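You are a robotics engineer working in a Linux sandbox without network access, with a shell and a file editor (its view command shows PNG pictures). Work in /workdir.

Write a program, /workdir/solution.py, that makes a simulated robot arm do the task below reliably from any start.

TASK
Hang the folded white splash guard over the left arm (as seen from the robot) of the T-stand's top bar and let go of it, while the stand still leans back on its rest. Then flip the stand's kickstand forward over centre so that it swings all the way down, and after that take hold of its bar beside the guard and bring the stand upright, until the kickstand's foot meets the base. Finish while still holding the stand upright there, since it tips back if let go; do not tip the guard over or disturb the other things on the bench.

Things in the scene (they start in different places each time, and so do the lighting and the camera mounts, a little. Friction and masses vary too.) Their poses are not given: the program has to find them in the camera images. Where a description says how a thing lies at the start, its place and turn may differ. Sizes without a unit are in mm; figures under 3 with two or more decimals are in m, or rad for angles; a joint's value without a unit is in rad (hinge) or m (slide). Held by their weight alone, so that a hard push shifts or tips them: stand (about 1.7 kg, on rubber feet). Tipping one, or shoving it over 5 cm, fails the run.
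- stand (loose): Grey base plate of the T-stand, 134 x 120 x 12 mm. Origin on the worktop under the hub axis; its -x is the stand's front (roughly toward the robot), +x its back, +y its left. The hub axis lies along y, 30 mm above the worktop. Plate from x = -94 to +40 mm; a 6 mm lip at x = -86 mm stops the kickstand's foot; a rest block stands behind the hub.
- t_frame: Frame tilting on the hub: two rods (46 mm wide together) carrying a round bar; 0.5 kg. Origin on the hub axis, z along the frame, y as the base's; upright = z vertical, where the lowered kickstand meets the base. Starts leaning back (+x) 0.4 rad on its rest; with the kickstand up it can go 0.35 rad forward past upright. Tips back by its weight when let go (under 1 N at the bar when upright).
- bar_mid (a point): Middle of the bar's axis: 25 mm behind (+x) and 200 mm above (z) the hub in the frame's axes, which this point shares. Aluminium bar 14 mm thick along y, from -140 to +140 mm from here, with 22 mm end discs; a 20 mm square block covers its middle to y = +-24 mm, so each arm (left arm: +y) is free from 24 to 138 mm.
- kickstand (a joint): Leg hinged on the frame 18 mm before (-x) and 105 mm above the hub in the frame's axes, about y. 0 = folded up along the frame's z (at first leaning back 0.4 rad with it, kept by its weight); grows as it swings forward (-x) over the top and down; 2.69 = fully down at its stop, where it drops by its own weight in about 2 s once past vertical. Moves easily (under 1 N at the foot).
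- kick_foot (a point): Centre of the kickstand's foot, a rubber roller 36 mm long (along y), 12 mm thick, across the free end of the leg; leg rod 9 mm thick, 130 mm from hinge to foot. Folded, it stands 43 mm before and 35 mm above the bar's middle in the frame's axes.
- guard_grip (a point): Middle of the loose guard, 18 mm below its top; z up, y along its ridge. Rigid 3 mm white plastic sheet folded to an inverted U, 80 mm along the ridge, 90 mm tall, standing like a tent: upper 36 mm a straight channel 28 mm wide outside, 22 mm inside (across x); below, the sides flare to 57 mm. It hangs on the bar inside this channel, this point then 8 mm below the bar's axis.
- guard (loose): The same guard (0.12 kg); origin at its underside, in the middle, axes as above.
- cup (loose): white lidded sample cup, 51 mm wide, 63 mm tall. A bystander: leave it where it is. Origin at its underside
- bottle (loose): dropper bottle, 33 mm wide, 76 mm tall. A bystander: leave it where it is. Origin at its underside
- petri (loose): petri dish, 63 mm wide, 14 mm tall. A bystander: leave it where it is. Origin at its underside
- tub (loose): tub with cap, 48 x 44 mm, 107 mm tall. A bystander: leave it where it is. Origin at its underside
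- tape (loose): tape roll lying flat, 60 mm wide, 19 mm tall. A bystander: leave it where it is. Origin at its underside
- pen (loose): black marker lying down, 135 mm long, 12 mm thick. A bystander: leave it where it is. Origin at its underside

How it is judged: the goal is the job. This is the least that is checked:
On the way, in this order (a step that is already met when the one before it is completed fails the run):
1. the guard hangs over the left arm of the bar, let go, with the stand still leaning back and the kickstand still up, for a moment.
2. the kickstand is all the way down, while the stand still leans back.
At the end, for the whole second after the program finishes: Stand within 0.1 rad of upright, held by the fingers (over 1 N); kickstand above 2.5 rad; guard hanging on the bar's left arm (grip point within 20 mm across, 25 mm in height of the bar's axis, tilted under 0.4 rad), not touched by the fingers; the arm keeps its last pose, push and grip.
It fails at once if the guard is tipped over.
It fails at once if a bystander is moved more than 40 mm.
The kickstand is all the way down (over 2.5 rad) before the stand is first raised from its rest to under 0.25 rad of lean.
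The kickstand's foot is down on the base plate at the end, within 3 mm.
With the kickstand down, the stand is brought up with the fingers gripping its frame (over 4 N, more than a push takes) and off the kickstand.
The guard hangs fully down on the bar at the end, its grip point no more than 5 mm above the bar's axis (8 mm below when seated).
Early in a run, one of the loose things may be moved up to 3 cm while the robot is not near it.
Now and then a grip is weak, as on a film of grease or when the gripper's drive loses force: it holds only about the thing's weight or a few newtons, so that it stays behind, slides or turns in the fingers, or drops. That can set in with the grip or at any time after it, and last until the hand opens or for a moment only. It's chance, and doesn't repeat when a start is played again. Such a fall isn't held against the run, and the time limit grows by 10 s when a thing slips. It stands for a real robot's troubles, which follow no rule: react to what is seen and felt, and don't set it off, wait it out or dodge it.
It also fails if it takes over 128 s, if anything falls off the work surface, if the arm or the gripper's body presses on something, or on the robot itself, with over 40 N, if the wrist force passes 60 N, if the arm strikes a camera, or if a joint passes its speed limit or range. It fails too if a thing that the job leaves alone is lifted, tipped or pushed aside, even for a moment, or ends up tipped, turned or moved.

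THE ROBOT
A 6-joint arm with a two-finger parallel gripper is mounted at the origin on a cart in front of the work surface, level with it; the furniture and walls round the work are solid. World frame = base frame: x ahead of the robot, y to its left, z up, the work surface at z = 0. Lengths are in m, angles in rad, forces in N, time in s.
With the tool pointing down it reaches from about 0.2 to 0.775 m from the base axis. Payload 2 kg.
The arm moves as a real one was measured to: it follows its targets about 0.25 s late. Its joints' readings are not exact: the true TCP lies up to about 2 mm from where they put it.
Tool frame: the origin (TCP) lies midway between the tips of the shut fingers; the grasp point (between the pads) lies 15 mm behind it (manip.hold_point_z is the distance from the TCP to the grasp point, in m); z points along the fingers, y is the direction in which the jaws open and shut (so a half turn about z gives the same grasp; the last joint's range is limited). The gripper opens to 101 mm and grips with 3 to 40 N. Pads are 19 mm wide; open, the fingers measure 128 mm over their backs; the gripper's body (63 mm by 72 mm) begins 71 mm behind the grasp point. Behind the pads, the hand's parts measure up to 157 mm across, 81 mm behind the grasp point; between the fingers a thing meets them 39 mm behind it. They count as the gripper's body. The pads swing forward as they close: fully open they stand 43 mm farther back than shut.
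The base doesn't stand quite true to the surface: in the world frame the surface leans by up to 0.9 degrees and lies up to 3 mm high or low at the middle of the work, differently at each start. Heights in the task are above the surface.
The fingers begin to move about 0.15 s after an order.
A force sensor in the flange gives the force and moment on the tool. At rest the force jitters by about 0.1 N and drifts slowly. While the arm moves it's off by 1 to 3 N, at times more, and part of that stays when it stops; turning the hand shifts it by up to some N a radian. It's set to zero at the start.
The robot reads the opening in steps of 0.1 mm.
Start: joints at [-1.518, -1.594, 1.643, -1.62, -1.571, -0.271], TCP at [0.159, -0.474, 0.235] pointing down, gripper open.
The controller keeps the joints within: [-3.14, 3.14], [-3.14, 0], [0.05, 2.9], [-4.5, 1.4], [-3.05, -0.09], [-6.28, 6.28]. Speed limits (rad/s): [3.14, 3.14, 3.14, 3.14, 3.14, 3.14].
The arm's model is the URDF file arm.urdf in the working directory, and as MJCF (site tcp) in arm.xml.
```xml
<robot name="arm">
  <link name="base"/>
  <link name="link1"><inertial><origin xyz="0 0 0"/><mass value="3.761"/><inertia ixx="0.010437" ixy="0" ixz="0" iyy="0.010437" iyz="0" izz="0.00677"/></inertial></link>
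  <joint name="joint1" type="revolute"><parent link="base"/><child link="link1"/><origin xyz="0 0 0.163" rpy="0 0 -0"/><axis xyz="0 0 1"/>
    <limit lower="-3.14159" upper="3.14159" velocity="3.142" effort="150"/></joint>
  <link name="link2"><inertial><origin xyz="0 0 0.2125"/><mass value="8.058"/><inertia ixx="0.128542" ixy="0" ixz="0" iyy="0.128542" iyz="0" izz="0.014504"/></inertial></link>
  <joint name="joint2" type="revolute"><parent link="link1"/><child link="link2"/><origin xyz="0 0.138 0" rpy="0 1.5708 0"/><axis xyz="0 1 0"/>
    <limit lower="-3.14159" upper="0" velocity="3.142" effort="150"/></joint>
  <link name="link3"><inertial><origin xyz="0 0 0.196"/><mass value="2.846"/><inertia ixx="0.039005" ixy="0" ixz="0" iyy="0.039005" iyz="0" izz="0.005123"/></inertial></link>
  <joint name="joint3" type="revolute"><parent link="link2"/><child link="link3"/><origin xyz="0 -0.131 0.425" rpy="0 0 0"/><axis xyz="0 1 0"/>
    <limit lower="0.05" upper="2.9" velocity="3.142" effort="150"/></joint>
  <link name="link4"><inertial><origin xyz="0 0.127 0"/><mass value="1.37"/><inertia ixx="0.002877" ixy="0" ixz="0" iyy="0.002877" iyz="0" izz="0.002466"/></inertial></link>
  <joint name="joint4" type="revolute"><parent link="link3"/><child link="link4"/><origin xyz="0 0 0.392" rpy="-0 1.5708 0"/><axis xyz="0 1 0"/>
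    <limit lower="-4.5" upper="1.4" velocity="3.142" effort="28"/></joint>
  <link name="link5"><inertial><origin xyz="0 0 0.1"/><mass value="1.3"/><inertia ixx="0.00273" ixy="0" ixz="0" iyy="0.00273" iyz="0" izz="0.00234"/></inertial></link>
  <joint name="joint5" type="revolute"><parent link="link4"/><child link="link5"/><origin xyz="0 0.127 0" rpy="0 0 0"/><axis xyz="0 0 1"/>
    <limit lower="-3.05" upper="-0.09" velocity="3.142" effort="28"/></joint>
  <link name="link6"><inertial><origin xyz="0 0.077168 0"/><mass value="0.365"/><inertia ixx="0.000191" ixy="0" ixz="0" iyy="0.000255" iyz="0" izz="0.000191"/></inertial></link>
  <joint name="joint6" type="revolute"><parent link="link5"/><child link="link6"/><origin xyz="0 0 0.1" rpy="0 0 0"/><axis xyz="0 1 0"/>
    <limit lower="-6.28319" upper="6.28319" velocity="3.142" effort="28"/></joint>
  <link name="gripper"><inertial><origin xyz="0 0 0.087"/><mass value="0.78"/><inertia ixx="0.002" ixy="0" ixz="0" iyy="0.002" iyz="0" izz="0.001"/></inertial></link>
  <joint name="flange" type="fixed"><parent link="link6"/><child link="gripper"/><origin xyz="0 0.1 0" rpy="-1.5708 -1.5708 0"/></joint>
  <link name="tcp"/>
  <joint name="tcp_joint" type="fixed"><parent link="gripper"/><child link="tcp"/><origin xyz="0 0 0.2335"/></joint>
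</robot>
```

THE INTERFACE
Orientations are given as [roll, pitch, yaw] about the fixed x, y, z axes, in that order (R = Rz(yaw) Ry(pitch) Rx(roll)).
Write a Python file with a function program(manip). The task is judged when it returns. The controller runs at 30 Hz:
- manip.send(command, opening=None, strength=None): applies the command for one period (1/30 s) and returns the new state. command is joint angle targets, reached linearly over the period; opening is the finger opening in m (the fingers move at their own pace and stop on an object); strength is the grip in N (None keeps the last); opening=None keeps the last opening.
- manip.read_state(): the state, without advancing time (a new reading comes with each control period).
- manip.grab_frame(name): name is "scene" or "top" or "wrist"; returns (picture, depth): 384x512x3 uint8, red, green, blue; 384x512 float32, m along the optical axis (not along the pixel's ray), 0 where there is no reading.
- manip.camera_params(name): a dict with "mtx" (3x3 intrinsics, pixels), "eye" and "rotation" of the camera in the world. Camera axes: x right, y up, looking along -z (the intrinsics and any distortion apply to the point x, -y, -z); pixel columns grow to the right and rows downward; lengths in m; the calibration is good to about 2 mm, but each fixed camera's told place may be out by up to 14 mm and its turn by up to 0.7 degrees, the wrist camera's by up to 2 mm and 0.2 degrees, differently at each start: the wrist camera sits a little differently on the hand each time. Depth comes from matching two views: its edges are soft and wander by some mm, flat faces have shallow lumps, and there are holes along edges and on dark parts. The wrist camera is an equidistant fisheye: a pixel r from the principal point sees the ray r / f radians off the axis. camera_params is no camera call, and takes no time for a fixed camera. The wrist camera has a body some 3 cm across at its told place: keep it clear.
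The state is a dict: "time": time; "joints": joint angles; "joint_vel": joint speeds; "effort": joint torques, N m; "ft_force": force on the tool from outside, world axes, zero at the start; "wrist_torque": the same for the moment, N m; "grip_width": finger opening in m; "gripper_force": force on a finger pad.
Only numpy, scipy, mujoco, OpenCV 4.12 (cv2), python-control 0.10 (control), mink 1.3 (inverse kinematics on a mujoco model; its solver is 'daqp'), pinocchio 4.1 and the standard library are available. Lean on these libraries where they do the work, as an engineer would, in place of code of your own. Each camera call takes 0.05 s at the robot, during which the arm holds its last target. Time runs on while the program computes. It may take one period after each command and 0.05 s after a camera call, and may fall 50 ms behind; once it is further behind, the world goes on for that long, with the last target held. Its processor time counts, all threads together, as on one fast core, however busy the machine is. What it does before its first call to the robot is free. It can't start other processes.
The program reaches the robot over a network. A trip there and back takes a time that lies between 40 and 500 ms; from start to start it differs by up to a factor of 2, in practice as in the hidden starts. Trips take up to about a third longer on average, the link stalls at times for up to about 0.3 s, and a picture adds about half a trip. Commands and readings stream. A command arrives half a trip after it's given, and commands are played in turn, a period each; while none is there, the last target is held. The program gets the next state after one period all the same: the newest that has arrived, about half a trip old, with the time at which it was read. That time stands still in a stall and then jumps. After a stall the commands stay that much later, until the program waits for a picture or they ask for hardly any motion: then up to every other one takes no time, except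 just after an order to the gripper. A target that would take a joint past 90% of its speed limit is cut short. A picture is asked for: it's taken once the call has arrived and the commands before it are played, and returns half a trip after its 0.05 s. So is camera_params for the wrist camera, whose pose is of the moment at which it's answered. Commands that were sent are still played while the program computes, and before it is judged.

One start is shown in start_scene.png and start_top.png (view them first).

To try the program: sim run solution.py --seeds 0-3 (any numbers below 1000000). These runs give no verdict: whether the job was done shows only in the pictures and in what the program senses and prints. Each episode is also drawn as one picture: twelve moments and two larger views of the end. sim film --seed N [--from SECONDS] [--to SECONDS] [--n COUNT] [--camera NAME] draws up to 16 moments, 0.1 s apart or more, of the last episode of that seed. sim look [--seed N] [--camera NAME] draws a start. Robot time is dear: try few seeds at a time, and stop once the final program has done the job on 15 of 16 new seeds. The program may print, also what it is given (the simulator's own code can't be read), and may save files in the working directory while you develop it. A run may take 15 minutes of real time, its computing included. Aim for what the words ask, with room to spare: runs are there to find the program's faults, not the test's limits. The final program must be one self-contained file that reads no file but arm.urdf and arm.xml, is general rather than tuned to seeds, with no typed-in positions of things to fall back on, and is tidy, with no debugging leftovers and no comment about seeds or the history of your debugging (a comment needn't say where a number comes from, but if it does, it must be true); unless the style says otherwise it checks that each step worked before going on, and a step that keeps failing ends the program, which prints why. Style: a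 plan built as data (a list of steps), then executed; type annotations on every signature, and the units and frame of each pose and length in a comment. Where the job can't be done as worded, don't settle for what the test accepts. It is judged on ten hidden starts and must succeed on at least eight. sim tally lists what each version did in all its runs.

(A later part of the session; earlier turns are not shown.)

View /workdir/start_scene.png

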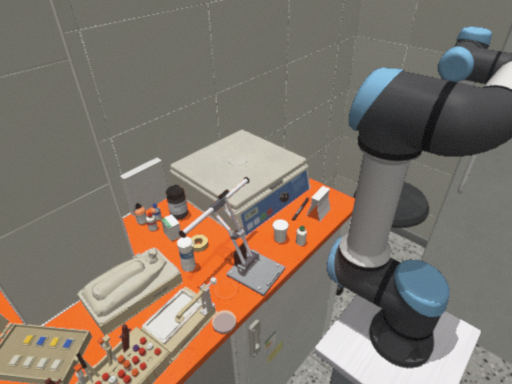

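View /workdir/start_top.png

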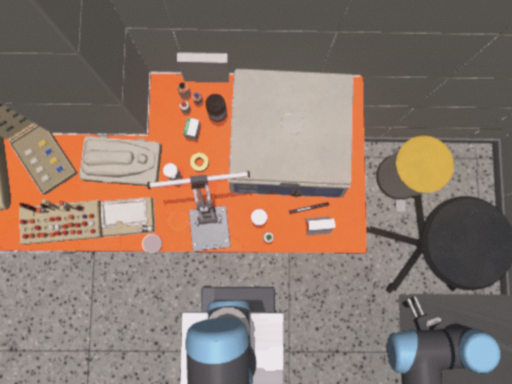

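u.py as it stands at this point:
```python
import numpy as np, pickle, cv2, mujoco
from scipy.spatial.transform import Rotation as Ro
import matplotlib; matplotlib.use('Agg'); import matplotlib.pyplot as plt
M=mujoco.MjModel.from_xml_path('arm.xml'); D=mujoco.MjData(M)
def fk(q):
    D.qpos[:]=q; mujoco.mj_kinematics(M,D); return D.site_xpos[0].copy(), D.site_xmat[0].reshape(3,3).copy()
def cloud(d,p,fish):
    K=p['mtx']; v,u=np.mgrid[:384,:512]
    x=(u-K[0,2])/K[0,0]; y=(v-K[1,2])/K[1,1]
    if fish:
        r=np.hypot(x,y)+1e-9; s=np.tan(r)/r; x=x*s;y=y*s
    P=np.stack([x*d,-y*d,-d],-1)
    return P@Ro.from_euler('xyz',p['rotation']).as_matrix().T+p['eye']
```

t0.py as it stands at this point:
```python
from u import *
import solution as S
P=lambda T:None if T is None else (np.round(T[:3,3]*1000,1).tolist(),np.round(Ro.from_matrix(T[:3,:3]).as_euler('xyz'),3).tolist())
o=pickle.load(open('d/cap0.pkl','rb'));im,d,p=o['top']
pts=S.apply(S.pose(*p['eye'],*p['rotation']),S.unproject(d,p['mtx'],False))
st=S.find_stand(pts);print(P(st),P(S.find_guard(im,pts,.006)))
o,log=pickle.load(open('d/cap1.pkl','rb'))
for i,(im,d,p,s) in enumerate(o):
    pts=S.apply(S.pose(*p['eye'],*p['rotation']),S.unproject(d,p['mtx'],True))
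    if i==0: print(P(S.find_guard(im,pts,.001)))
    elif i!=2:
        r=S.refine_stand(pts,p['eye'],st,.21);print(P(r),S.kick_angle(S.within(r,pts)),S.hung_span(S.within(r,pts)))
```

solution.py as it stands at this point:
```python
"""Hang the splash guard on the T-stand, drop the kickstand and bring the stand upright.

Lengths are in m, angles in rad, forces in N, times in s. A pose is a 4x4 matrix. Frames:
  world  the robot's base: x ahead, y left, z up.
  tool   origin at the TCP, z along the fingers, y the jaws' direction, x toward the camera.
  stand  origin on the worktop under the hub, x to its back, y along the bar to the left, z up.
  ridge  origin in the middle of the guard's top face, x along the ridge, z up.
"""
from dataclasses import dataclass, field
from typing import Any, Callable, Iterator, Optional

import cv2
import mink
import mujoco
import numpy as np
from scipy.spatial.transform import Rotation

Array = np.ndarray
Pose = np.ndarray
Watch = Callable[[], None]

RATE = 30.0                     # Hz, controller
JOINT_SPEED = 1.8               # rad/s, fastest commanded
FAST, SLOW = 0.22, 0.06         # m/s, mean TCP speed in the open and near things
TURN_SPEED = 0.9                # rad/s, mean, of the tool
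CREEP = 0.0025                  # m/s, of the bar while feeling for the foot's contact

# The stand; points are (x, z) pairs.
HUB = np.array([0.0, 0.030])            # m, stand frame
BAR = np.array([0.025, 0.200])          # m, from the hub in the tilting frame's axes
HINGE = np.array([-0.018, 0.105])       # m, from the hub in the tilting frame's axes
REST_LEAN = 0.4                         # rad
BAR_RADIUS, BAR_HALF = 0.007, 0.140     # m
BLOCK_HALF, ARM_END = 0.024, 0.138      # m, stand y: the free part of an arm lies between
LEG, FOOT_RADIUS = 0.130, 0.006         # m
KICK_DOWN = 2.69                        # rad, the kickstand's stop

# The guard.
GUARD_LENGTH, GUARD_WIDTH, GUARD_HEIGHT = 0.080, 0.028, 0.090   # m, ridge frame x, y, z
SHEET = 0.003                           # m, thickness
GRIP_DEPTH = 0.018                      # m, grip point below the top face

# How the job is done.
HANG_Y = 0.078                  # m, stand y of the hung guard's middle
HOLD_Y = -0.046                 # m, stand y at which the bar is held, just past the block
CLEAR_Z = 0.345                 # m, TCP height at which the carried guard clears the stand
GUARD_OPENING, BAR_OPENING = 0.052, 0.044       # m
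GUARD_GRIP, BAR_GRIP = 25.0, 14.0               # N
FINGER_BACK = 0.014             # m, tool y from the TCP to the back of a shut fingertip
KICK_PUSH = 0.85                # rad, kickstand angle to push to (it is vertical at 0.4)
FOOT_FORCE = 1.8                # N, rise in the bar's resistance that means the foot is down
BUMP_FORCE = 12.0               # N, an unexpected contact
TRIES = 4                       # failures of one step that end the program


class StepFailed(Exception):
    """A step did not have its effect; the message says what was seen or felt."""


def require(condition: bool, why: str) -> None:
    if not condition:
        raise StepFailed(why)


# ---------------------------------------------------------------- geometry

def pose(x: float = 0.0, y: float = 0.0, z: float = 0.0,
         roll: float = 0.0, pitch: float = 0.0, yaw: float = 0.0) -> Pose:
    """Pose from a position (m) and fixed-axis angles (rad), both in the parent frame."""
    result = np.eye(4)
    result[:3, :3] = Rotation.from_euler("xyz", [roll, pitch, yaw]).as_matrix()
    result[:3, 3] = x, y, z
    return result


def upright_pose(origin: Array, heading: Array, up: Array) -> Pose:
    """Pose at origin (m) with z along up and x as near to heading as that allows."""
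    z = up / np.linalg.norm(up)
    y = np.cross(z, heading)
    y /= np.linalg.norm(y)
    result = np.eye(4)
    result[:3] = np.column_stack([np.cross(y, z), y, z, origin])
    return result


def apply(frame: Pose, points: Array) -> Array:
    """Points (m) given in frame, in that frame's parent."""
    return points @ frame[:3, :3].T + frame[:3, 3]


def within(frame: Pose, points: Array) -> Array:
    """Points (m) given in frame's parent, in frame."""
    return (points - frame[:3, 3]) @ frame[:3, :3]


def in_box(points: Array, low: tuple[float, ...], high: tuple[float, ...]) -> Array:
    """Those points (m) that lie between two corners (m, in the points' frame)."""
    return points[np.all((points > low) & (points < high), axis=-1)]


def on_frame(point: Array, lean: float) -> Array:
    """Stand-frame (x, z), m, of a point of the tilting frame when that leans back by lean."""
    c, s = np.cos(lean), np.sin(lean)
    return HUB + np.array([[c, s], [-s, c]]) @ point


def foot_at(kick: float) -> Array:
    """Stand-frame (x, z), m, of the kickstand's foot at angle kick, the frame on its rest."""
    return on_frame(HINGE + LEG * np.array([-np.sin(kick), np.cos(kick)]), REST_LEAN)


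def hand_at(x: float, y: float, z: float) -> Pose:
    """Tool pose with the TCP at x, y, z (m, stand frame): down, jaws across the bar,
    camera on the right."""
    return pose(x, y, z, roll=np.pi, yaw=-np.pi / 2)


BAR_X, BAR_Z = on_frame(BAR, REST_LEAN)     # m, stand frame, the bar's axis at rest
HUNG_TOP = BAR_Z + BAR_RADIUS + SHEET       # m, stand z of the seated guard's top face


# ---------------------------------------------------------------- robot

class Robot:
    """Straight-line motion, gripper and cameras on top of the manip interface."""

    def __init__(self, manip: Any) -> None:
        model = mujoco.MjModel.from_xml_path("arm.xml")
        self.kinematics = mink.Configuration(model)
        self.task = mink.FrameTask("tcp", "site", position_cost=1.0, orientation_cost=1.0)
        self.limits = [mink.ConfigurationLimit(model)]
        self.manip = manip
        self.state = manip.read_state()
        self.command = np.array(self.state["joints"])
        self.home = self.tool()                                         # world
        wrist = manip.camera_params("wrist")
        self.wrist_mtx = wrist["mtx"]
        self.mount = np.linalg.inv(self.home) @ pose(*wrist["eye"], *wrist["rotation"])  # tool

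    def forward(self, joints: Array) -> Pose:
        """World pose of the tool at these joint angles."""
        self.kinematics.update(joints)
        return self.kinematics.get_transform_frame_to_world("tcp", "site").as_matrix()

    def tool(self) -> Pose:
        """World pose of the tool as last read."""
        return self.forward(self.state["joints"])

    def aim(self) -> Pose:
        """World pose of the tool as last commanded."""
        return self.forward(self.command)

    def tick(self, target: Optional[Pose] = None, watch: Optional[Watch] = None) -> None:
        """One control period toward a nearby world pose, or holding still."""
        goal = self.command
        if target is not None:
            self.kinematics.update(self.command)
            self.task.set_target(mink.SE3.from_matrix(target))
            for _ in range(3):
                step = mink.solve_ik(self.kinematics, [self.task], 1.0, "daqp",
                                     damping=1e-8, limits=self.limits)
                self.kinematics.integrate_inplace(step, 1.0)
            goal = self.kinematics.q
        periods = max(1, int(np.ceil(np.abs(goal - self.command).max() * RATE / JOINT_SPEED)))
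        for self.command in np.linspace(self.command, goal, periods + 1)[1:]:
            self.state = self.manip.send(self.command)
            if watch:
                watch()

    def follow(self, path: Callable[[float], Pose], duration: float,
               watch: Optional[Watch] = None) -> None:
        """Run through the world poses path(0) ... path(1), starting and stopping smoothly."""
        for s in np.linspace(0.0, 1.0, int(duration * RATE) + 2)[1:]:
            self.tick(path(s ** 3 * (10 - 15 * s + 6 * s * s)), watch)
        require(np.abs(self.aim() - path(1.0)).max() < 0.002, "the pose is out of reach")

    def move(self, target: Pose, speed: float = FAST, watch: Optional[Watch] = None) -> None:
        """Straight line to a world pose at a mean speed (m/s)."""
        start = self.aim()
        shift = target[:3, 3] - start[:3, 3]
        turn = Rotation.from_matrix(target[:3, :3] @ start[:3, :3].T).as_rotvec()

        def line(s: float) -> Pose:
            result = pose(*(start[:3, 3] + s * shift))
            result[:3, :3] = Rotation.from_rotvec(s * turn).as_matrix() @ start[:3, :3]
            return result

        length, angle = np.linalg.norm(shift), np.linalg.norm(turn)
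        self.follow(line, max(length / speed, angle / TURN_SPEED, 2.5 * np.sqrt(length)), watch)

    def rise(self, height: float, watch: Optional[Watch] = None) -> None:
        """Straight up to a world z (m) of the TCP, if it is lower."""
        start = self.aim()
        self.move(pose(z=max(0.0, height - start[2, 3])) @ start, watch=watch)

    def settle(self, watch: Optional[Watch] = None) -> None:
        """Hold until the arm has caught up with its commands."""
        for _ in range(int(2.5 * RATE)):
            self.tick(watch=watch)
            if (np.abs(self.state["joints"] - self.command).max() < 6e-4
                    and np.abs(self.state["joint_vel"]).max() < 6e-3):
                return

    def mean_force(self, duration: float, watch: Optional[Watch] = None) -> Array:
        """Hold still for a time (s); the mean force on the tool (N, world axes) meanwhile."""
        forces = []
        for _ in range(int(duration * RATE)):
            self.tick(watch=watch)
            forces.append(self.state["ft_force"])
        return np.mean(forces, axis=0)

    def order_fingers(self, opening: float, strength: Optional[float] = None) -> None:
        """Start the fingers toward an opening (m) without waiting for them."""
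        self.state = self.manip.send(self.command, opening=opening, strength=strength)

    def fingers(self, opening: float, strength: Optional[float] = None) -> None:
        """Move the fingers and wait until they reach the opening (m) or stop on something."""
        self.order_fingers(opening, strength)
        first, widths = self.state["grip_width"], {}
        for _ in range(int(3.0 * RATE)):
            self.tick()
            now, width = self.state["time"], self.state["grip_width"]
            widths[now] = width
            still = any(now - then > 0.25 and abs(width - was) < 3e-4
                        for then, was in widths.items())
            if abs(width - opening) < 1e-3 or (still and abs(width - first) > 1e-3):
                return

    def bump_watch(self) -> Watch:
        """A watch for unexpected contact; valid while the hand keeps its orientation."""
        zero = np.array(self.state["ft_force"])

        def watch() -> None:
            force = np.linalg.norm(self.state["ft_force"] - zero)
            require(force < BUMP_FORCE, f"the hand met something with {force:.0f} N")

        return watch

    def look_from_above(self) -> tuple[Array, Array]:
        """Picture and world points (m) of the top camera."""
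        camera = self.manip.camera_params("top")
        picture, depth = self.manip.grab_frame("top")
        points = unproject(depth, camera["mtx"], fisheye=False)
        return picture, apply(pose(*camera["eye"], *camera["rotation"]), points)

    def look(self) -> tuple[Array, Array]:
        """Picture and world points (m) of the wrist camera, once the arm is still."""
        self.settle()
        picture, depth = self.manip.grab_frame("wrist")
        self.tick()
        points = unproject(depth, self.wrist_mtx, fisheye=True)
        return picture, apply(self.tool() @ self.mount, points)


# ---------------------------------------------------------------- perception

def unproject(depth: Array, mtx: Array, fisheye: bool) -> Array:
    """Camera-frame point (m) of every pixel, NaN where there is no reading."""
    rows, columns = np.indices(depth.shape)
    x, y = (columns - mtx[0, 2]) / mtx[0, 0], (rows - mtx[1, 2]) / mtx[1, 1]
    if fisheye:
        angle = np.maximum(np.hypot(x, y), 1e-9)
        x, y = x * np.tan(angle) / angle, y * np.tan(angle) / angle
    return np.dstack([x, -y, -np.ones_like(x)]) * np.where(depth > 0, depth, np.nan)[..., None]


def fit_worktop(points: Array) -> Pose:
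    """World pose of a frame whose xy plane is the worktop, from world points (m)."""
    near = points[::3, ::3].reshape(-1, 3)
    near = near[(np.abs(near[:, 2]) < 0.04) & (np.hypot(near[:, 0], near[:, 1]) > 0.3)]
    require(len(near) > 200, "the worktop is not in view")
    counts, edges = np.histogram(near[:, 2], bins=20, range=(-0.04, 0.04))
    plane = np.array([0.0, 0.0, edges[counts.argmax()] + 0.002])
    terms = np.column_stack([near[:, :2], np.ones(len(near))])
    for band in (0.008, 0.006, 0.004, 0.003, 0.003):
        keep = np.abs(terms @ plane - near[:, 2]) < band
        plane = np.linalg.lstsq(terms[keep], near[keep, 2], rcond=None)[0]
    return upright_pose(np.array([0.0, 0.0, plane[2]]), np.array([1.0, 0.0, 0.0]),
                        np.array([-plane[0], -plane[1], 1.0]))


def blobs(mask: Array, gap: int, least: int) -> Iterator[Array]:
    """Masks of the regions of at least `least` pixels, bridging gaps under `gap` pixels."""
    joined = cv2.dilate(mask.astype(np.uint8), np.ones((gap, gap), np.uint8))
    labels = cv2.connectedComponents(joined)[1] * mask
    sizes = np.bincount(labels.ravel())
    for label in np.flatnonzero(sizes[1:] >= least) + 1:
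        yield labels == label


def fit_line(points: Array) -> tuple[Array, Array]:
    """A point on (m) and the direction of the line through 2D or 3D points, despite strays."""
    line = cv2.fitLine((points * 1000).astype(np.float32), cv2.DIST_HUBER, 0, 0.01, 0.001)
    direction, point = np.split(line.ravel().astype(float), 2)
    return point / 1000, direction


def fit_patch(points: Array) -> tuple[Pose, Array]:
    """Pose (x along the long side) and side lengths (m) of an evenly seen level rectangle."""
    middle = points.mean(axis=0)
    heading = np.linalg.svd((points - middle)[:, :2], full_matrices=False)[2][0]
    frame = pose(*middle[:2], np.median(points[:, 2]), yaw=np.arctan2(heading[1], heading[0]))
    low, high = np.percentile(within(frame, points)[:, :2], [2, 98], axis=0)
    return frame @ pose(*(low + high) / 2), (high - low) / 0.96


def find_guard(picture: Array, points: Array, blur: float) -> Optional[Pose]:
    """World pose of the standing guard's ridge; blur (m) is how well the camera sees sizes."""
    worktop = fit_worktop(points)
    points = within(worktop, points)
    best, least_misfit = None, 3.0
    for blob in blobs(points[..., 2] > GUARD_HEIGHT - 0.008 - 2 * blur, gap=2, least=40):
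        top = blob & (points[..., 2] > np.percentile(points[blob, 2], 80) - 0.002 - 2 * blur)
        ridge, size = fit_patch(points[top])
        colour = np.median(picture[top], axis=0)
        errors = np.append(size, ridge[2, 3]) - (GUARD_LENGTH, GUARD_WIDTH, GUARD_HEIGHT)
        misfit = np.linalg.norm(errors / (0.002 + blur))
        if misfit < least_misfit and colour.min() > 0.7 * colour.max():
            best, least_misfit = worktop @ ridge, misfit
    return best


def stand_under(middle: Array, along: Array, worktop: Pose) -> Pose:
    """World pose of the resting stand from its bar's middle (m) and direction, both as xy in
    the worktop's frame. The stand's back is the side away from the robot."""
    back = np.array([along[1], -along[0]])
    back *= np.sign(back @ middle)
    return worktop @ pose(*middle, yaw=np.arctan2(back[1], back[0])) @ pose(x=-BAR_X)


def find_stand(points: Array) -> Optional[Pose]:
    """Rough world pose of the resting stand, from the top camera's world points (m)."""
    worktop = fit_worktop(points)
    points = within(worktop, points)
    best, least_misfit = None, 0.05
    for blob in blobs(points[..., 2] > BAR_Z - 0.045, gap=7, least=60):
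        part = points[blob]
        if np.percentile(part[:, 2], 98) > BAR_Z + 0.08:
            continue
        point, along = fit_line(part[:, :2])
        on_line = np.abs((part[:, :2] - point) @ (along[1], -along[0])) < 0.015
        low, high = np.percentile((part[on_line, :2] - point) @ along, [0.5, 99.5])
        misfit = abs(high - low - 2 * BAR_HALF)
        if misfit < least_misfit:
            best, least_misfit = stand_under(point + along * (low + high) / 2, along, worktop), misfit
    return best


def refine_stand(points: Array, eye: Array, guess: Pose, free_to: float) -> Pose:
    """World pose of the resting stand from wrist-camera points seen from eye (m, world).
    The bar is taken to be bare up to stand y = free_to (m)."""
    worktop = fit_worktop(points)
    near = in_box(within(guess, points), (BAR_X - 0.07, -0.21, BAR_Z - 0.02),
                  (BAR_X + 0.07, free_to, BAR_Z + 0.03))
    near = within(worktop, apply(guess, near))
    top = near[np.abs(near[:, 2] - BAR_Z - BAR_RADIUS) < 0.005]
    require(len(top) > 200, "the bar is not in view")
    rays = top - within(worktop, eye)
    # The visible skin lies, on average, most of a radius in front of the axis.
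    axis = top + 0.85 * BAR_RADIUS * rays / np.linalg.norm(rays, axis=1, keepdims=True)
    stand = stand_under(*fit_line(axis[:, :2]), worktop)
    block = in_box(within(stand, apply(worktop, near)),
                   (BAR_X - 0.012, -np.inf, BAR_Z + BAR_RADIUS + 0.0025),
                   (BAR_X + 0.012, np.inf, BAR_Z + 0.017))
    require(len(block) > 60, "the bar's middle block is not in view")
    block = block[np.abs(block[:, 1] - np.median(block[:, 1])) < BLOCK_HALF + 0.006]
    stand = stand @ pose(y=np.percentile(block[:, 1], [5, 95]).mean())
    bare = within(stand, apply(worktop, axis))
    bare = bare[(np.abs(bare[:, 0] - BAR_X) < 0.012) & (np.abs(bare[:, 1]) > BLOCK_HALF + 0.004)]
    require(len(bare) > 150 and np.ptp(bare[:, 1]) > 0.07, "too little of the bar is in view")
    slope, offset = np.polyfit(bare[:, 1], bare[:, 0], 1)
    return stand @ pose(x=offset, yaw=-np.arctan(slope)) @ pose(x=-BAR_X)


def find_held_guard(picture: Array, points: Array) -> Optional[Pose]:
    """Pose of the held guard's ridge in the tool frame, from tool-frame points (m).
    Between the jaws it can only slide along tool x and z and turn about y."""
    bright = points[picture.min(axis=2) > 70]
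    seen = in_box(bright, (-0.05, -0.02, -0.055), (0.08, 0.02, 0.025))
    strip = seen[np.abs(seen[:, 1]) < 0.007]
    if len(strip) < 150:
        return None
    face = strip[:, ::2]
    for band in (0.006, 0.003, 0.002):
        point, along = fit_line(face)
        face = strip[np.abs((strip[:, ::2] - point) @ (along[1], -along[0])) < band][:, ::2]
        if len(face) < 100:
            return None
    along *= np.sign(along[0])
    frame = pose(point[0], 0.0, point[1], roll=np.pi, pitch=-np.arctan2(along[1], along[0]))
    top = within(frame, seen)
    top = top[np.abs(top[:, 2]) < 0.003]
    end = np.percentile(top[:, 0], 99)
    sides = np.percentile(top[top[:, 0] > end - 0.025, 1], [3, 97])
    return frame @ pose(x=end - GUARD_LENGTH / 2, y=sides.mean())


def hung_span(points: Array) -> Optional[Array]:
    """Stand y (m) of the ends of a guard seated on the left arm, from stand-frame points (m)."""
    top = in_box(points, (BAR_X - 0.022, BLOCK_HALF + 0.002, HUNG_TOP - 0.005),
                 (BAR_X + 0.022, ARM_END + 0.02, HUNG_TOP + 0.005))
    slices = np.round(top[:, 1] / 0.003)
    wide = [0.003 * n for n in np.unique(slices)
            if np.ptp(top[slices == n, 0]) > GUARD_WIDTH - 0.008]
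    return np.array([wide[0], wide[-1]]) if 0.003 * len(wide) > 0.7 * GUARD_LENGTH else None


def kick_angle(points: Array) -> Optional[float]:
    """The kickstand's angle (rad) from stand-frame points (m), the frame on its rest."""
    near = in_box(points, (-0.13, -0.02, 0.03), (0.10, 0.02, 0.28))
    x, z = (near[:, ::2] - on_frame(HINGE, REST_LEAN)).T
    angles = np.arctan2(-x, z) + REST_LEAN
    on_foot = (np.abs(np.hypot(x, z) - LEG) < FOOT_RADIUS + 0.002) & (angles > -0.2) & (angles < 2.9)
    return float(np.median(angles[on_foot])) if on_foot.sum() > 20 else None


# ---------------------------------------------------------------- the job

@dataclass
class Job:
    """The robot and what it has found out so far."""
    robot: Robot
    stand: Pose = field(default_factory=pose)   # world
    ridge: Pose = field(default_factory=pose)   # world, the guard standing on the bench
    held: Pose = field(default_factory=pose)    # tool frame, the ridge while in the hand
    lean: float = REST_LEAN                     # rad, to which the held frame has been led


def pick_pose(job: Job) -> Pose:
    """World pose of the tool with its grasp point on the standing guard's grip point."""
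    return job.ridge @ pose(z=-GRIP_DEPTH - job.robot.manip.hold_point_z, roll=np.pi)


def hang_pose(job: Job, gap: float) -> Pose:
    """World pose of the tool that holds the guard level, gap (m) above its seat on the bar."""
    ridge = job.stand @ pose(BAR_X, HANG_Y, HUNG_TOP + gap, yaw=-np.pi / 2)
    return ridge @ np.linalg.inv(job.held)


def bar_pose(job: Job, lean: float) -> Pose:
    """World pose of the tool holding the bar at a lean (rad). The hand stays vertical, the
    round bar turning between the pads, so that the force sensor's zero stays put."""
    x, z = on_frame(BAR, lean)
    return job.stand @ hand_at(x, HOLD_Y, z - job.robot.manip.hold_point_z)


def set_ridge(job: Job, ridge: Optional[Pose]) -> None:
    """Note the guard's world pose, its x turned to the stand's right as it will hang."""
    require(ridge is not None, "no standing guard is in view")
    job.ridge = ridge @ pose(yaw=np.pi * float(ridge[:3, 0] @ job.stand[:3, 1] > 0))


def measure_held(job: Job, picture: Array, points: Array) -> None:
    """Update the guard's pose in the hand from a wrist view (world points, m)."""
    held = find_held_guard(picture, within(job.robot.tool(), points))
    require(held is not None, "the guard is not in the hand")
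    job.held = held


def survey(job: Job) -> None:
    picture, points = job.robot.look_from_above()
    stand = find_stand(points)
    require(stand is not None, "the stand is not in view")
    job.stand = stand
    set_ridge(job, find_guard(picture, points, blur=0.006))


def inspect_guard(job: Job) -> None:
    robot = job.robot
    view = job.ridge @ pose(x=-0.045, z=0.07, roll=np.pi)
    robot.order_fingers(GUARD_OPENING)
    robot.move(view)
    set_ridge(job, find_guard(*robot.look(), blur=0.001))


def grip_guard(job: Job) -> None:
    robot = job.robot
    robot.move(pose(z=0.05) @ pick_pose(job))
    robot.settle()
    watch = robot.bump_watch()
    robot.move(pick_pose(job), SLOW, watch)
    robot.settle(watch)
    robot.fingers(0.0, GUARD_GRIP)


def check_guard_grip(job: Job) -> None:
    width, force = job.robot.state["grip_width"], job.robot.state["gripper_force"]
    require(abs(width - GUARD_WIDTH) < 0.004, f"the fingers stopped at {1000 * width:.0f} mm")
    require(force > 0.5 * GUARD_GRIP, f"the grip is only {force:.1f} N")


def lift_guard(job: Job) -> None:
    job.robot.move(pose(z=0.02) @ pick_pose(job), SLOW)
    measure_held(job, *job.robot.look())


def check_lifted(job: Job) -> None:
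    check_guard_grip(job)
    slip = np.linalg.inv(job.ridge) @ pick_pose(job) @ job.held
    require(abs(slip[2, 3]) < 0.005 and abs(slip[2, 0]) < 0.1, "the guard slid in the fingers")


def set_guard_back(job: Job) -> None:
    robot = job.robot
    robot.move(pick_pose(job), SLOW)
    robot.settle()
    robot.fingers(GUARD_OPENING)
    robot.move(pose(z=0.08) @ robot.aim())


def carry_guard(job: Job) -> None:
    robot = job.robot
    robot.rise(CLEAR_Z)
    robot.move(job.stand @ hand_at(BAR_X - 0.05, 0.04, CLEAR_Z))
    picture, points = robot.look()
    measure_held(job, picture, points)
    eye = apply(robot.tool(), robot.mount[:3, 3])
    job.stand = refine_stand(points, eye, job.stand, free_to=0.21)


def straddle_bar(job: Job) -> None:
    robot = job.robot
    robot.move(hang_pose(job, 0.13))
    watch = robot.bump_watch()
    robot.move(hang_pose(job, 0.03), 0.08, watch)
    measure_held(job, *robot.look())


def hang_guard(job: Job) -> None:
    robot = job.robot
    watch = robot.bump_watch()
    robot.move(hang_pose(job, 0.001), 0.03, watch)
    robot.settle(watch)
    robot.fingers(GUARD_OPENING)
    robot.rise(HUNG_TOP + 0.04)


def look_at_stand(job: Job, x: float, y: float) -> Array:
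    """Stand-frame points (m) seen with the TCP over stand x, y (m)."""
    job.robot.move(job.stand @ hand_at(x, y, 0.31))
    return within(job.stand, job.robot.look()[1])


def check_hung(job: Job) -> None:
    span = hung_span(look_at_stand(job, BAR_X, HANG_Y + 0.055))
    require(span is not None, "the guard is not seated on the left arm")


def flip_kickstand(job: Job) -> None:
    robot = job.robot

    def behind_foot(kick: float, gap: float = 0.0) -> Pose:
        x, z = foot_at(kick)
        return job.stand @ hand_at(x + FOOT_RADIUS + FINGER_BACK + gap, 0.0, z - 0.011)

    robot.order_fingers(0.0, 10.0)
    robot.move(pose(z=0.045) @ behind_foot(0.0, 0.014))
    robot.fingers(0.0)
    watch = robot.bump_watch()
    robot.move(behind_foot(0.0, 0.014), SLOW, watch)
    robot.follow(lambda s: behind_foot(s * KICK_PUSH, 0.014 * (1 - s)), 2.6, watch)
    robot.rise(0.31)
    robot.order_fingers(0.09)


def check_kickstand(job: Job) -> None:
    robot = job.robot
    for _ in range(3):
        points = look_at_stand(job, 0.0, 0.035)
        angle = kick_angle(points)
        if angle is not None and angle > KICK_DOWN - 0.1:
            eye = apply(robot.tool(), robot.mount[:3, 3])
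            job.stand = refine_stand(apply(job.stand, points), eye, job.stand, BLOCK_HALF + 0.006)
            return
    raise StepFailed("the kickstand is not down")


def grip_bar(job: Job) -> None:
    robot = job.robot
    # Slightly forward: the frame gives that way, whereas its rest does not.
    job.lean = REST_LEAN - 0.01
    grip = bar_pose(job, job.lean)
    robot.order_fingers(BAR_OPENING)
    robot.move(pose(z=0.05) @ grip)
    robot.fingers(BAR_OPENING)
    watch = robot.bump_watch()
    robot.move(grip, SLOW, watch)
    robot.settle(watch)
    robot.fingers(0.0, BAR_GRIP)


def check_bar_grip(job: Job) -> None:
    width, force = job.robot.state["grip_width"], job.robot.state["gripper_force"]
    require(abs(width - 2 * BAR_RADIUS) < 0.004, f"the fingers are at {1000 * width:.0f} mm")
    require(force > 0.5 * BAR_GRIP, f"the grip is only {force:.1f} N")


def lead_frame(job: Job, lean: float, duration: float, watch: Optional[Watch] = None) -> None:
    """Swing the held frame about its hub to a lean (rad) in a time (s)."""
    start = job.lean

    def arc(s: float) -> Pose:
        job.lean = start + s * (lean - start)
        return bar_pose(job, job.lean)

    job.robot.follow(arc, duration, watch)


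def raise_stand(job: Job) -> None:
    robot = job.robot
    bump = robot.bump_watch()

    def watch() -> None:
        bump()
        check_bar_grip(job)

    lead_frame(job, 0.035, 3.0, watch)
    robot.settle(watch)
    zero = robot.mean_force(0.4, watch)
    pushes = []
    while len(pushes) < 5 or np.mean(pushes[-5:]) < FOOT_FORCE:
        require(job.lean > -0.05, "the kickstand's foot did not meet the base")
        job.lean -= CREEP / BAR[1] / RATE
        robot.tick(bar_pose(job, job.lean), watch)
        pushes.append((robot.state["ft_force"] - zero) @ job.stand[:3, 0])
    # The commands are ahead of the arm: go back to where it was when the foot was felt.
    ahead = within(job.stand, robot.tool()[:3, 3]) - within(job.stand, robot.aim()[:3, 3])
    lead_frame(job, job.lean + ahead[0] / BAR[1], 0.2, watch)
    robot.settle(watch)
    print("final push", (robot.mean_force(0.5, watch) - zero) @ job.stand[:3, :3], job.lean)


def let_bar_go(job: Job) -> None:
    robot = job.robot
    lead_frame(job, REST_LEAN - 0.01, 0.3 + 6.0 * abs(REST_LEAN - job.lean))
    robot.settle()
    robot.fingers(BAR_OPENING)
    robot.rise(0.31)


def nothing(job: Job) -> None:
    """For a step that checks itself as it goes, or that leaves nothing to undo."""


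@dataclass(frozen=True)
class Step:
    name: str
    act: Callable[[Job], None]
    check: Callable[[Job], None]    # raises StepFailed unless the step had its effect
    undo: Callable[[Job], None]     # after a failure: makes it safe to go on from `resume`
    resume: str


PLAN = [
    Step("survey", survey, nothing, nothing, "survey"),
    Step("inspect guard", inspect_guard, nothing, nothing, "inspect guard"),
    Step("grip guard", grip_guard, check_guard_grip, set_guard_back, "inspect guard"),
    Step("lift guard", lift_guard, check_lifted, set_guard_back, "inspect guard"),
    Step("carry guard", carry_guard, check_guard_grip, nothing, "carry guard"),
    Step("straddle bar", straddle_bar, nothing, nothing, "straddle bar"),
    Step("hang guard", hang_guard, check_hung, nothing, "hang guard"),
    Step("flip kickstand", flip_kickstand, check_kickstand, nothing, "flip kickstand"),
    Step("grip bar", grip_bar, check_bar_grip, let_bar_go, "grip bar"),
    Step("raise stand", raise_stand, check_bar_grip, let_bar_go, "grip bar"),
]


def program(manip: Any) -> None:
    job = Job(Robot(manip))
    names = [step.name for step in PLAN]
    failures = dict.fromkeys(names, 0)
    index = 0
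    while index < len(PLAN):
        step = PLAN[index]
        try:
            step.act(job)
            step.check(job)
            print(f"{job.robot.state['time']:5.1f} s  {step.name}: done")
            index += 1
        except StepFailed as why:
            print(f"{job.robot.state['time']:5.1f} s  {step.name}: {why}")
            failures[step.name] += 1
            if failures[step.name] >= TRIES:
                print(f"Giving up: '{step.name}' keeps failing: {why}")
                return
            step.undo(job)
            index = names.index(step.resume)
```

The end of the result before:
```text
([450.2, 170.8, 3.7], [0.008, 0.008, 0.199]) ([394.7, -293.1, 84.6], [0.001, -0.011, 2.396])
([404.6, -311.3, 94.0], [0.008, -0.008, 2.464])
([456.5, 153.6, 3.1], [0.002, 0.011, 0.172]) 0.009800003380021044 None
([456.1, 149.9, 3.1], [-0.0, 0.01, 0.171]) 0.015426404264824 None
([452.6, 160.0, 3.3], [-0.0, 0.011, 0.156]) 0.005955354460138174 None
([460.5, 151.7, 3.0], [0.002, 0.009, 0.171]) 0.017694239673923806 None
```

```bash
cd /workdir; cat solution.py dbg_tail.py > dbg.py; time sim run dbg.py --seeds 1
```

```text
seed 1: stopped at 2.96 s: the arm or the gripper's body pressed on something with over 40 N (gripper body on reagent_refrigerator_c3) (2.96 s)
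  peaks (forces smoothed over 0.04 s; joint_speed as a share of its limit): {'wrist_N': 46.61, 'joint_speed': 0.44}
  printed:
        find_stand ([444.9, 179.4, 4.1], [0.009, 0.011, 0.167])
        find_guard ([-42.4, -770.0, 86.7], [-0.009, -0.011, -2.964])
      0.0 s  survey: done
    d/r_386289.pkl
seed 1 drawn, picture: /workdir/pics/film_3_1.png
1 run

real	0m33.228s
user	0m0.080s
sys	0m0.019s
```

```bash
cd /workdir; cat > t1.py <<'E'
from u import *
import solution as S
log,fr,par=pickle.load(open('d/r_386289.pkl','rb'));_,im,d,_=fr[0];p=par['top'][0]
pts=S.apply(S.pose(*p['eye'],*p['rotation']),S.unproject(d,p['mtx'],False))
w=S.fit_worktop(pts);L=S.within(w,pts)
for blob in S.blobs(L[...,2]>.07,2,20):
    top=blob&(L[...,2]>np.percentile(L[blob,2],80)-.014); r,s=S.fit_patch(L[top]);print(blob.sum(),r[:3,3].round(3),s.round(3),np.median(im[top],0))
f,a=plt.subplots(2,2,figsize=(20,14));a=a.ravel()
a[0].imshow(im);a[1].imshow(L[...,2],vmin=-.03,vmax=.27,cmap='turbo');a[2].imshow(L[150:220,110:240,2],vmin=.1,vmax=.27,cmap='turbo');a[3].imshow(L[200:250,310:370,2],vmin=0,vmax=.1,cmap='turbo')
plt.tight_layout();plt.savefig('m2.png',dpi=90)
E
python t1.py
```

View /workdir/m2.png

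```text
38432 [0.743 0.369 0.613] [0.222 0.116] [89. 87. 81.]
14535 [ 0.704 -0.154  0.14 ] [0.35  0.331] [194. 186. 169.]
289 [0.785 0.083 0.106] [0.057 0.052] [37. 35. 34.]
1957 [0.617 0.381 0.094] [0.176 0.09 ] [185. 177. 161.]
150 [0.646 0.21  0.1  ] [0.036 0.03 ] [235. 232. 224.]
27 [0.573 0.068 0.178] [0.029 0.007] [190. 192. 187.]
589 [0.53  0.239 0.193] [0.184 0.037] [90. 84. 87.]
22 [0.563 0.109 0.18 ] [0.025 0.006] [170. 166. 160.]
96 [0.497 0.725 0.078] [0.076 0.014] [146. 134. 109.]
139 [0.46  0.614 0.095] [0.077 0.031] [108.  75.  55.]
50 [0.461 0.528 0.1  ] [0.02  0.014] [145. 125. 106.]
36 [0.459 0.484 0.086] [0.021 0.01 ] [89.5 58.5 49.5]
184 [ 0.396 -0.294  0.081] [0.069 0.025] [229.  230.  220.5]
145 [0.399 0.309 0.099] [0.097 0.014] [180. 169. 145.]
5512 [ 0.135 -0.392  0.598] [0.174 0.07 ] [81. 85. 97.]
4287 [0.147 0.032 0.631] [0.091 0.077] [109.5 144.  167. ]
68 [-0.043 -0.769  0.083] [0.072 0.019] [85. 83. 80.]
```

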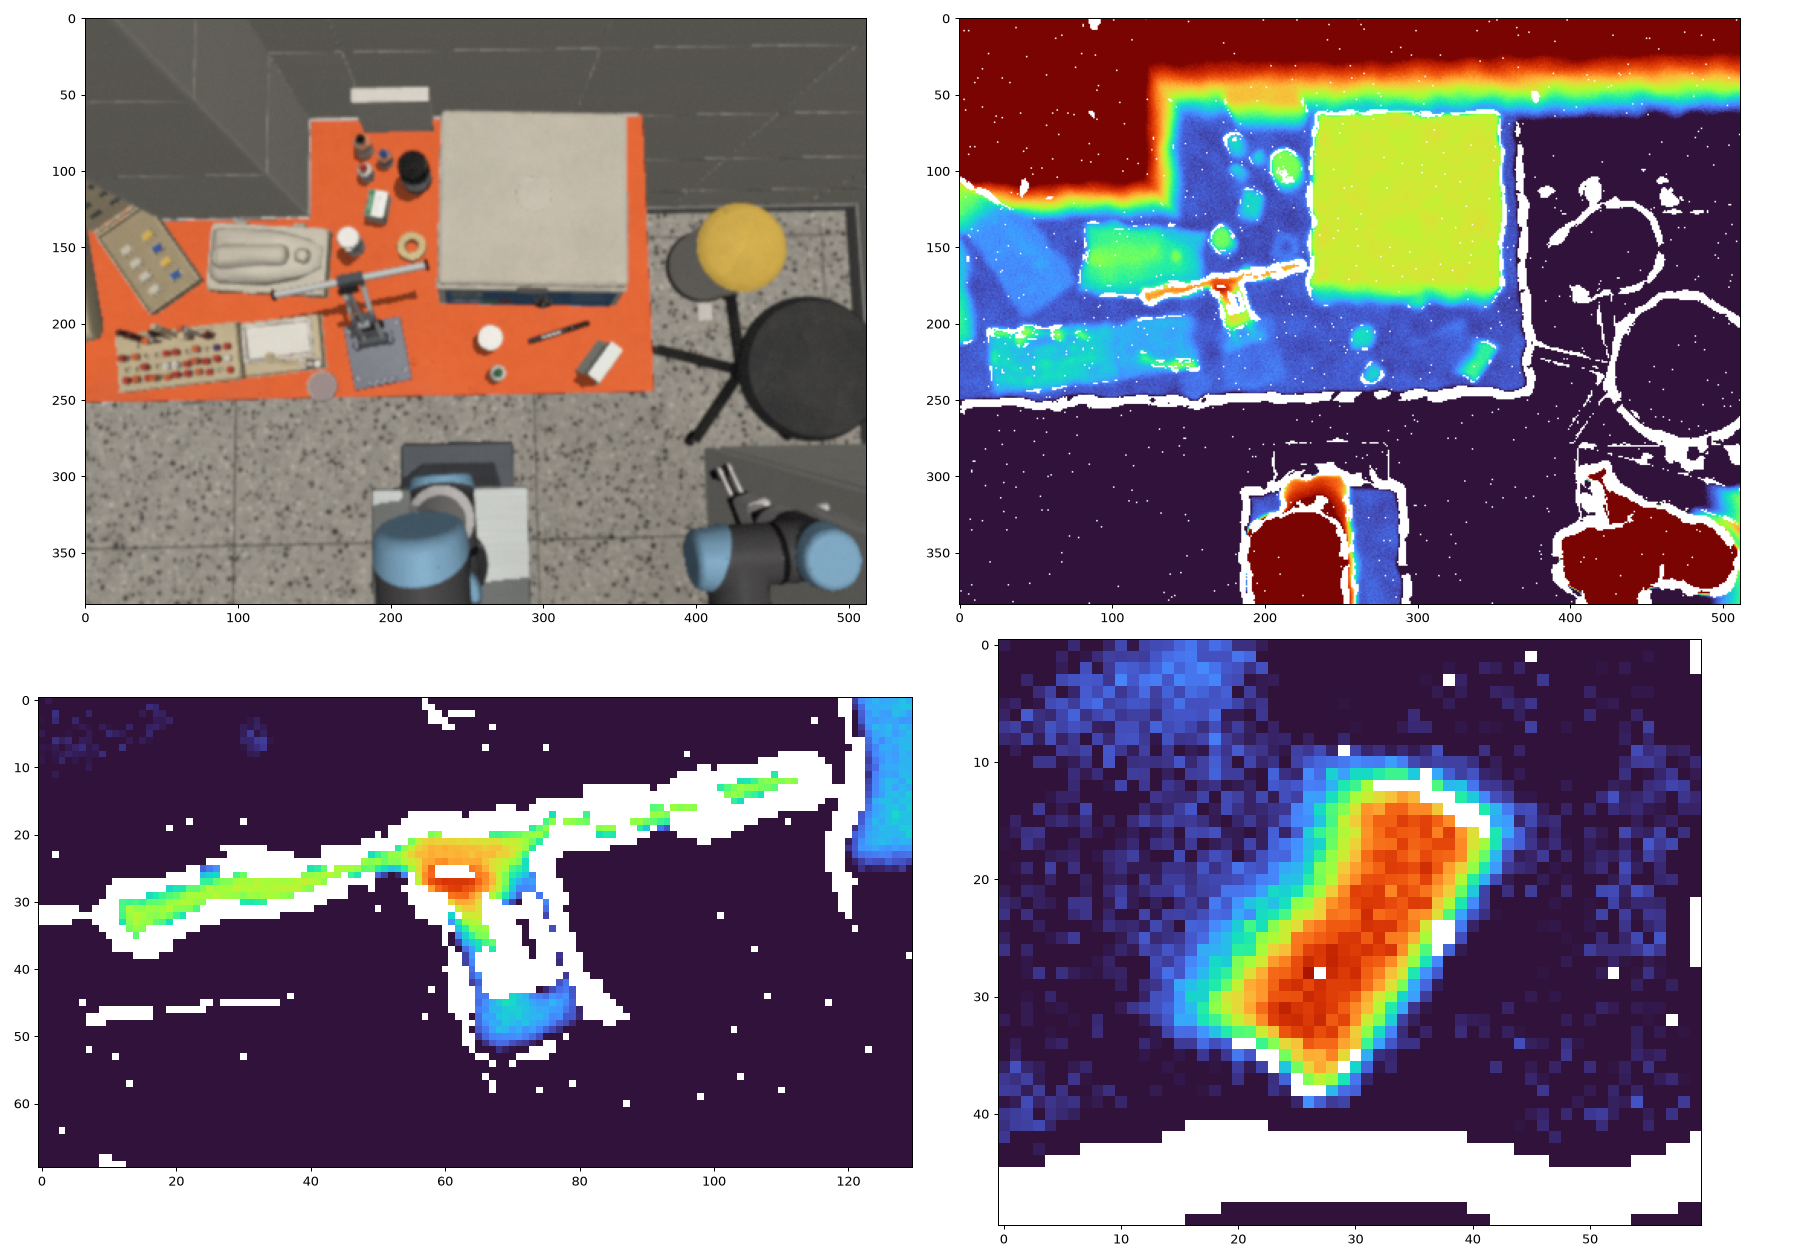

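```bash
cd /workdir; python - <<'E'
import re
s=open('solution.py').read()
a=s.index('def find_guard('); b=s.index('def stand_under(')
s=s[:a]+'''def on_bench(points: Array, spot: Array) -> bool:
    """Whether a spot (xy, m) is in reach and has worktop round it; all in the worktop's frame."""
    heights = points[::2, ::2, 2][np.linalg.norm(points[::2, ::2, :2] - spot, axis=-1) < 0.13]
    return REACH[0] < np.linalg.norm(spot) < REACH[1] and np.mean(np.abs(heights) < 0.015) > 0.2


def is_white(picture: Array) -> Array:
    """Mask of the bright pixels that have little colour."""
    darkest, brightest = picture.min(axis=2), picture.max(axis=2)
    return (darkest > 0.55 * np.percentile(darkest, 99.9)) & (darkest > 0.75 * brightest)


def find_guard(picture: Array, points: Array, blur: float) -> Optional[Pose]:
    """World pose of the standing guard's ridge; blur (m) is how well the camera sees sizes."""
    worktop = fit_worktop(points)
    points, white = within(worktop, points), is_white(picture)
    best, least_misfit = None, 3.0
    for blob in blobs(points[..., 2] > GUARD_HEIGHT - 0.008 - 2 * blur, gap=2, least=40):
        top = blob & (points[..., 2] > np.percentile(points[blob, 2], 80) - 0.002 - 2 * blur)
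        ridge, size = fit_patch(points[top])
        errors = np.append(size, ridge[2, 3]) - (GUARD_LENGTH, GUARD_WIDTH, GUARD_HEIGHT)
        misfit = np.linalg.norm(errors / (0.002 + blur))
        if misfit < least_misfit and white[top].mean() > 0.4 and on_bench(points, ridge[:2, 3]):
            best, least_misfit = worktop @ ridge, misfit
    return best


'''+s[b:]
a=s.index('def find_stand('); b=s.index('def refine_stand(')
s=s[:a]+'''def find_stand(points: Array) -> Optional[Pose]:
    """Rough world pose of the resting stand, from the top camera's world points (m).
    Its head (block and foot) shows well; the thin bar shows in patches, and too low."""
    worktop = fit_worktop(points)
    points = within(worktop, points)
    high = points[..., 2] > BAR_Z - 0.045
    for blob in blobs(high, gap=7, least=60):
        part = points[blob]
        head = part[part[:, 2] > part[:, 2].max() - 0.03]
        middle = np.median(head[:, :2], axis=0)
        if not (BAR_Z < part[:, 2].max() < BAR_Z + 0.08 and on_bench(points, middle)):
            continue
        distance = np.linalg.norm(points[high, :2] - middle, axis=1)
        arms = points[high, :2][(distance > 0.06) & (distance < BAR_HALF + 0.005)]
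        if len(arms) < 20:
            continue
        point, along = fit_line(arms)
        if np.ptp(arms @ along) > 0.05 and abs((middle - point) @ (along[1], -along[0])) < 0.045:
            return stand_under(point + along * ((middle - point) @ along), along, worktop)
    return None


'''+s[b:]
s=s.replace("CREEP = 0.0025 ","REACH = (0.25, 0.775)           # m, from the base axis\nCREEP = 0.0025 ")
open('solution.py','w').write(s)
E
python t0.py; cat > t1.py <<'E'
from u import *
import solution as S,glob,time
P=lambda T:None if T is None else (np.round(T[:3,3]*1000,1).tolist(),np.round(Ro.from_matrix(T[:3,:3]).as_euler('xyz'),3).tolist())
for f in sorted(glob.glob('d/r_*.pkl')):
    log,fr,par=pickle.load(open(f,'rb'));_,im,d,_=fr[0];p=par['top'][0]
    t=time.process_time()
    pts=S.apply(S.pose(*p['eye'],*p['rotation']),S.unproject(d,p['mtx'],False))
    print(f,P(S.find_stand(pts)),P(S.find_guard(im,pts,.006)),time.process_time()-t)
E
python t1.py;  cat solution.py dbg_tail.py > dbg.py; time sim run dbg.py --seeds 1
```

```text
([452.8, 168.9, 3.6], [0.008, 0.008, 0.209]) ([394.7, -293.1, 84.6], [0.001, -0.011, 2.396])
([404.6, -311.3, 94.0], [0.008, -0.008, 2.464])
([456.5, 153.6, 3.1], [0.002, 0.011, 0.172]) 0.009800003380021044 None
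([456.1, 149.9, 3.1], [-0.0, 0.01, 0.171]) 0.01542641203671724 None
([452.6, 160.0, 3.3], [-0.0, 0.011, 0.156]) 0.005956420261332973 None
([460.5, 151.7, 3.0], [0.002, 0.009, 0.171]) 0.01769423967392375 None
d/r_386289.pkl ([449.2, 170.8, 4.0], [0.009, 0.011, 0.186]) ([396.7, -295.0, 81.9], [0.002, -0.015, 2.501]) 0.20801417700000036
seed 1: ran (54.83 s)
  peaks (forces smoothed over 0.04 s; joint_speed as a share of its limit): {'wrist_N': 10.66, 'joint_speed': 0.44}
  printed:
        find_stand ([449.2, 170.8, 4.0], [0.009, 0.011, 0.186])
        find_guard ([396.7, -295.0, 81.9], [0.002, -0.015, 2.501])
      0.0 s  survey: done
        find_guard ([403.8, -311.1, 94.1], [0.008, -0.008, 2.473])
      3.7 s  inspect guard: done
      8.1 s  grip guard: done
        find_held_guard ([-1.3, -1.8, -32.9], [3.142, -0.0, 0.0])
     10.0 s  lift guard: done
        find_held_guard ([-1.2, -1.9, -32.9], [3.142, -0.0, 0.0])
        refine_stand ([460.2, 153.1, 3.1], [0.003, 0.009, 0.165])
     15.4 s  carry guard: done
        find_held_guard ([41.7, -1.9, -14.4], [3.142, -0.374, 0.0])
     18.9 s  straddle bar: done
     20.5 s  hang guard: the hand met something with 13 N
        hung_span [0.078 0.153]
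     26.9 s  hang guard: done
        kick_angle 2.702
        refine_stand ([464.9, 149.6, 3.2], [0.002, 0.009, 0.232])
     34.1 s  flip kickstand: done
     38.1 s  grip bar: done
    final push [-0.66610527 -0.27389867  0.5975472 ] -0.027814510171702122
     53.2 s  raise stand: done
    d/r_386289.pkl
seed 1 drawn, picture: /workdir/pics/film_4_1.png
1 run

real	3m42.508s
user	0m0.095s
sys	0m0.013s
```

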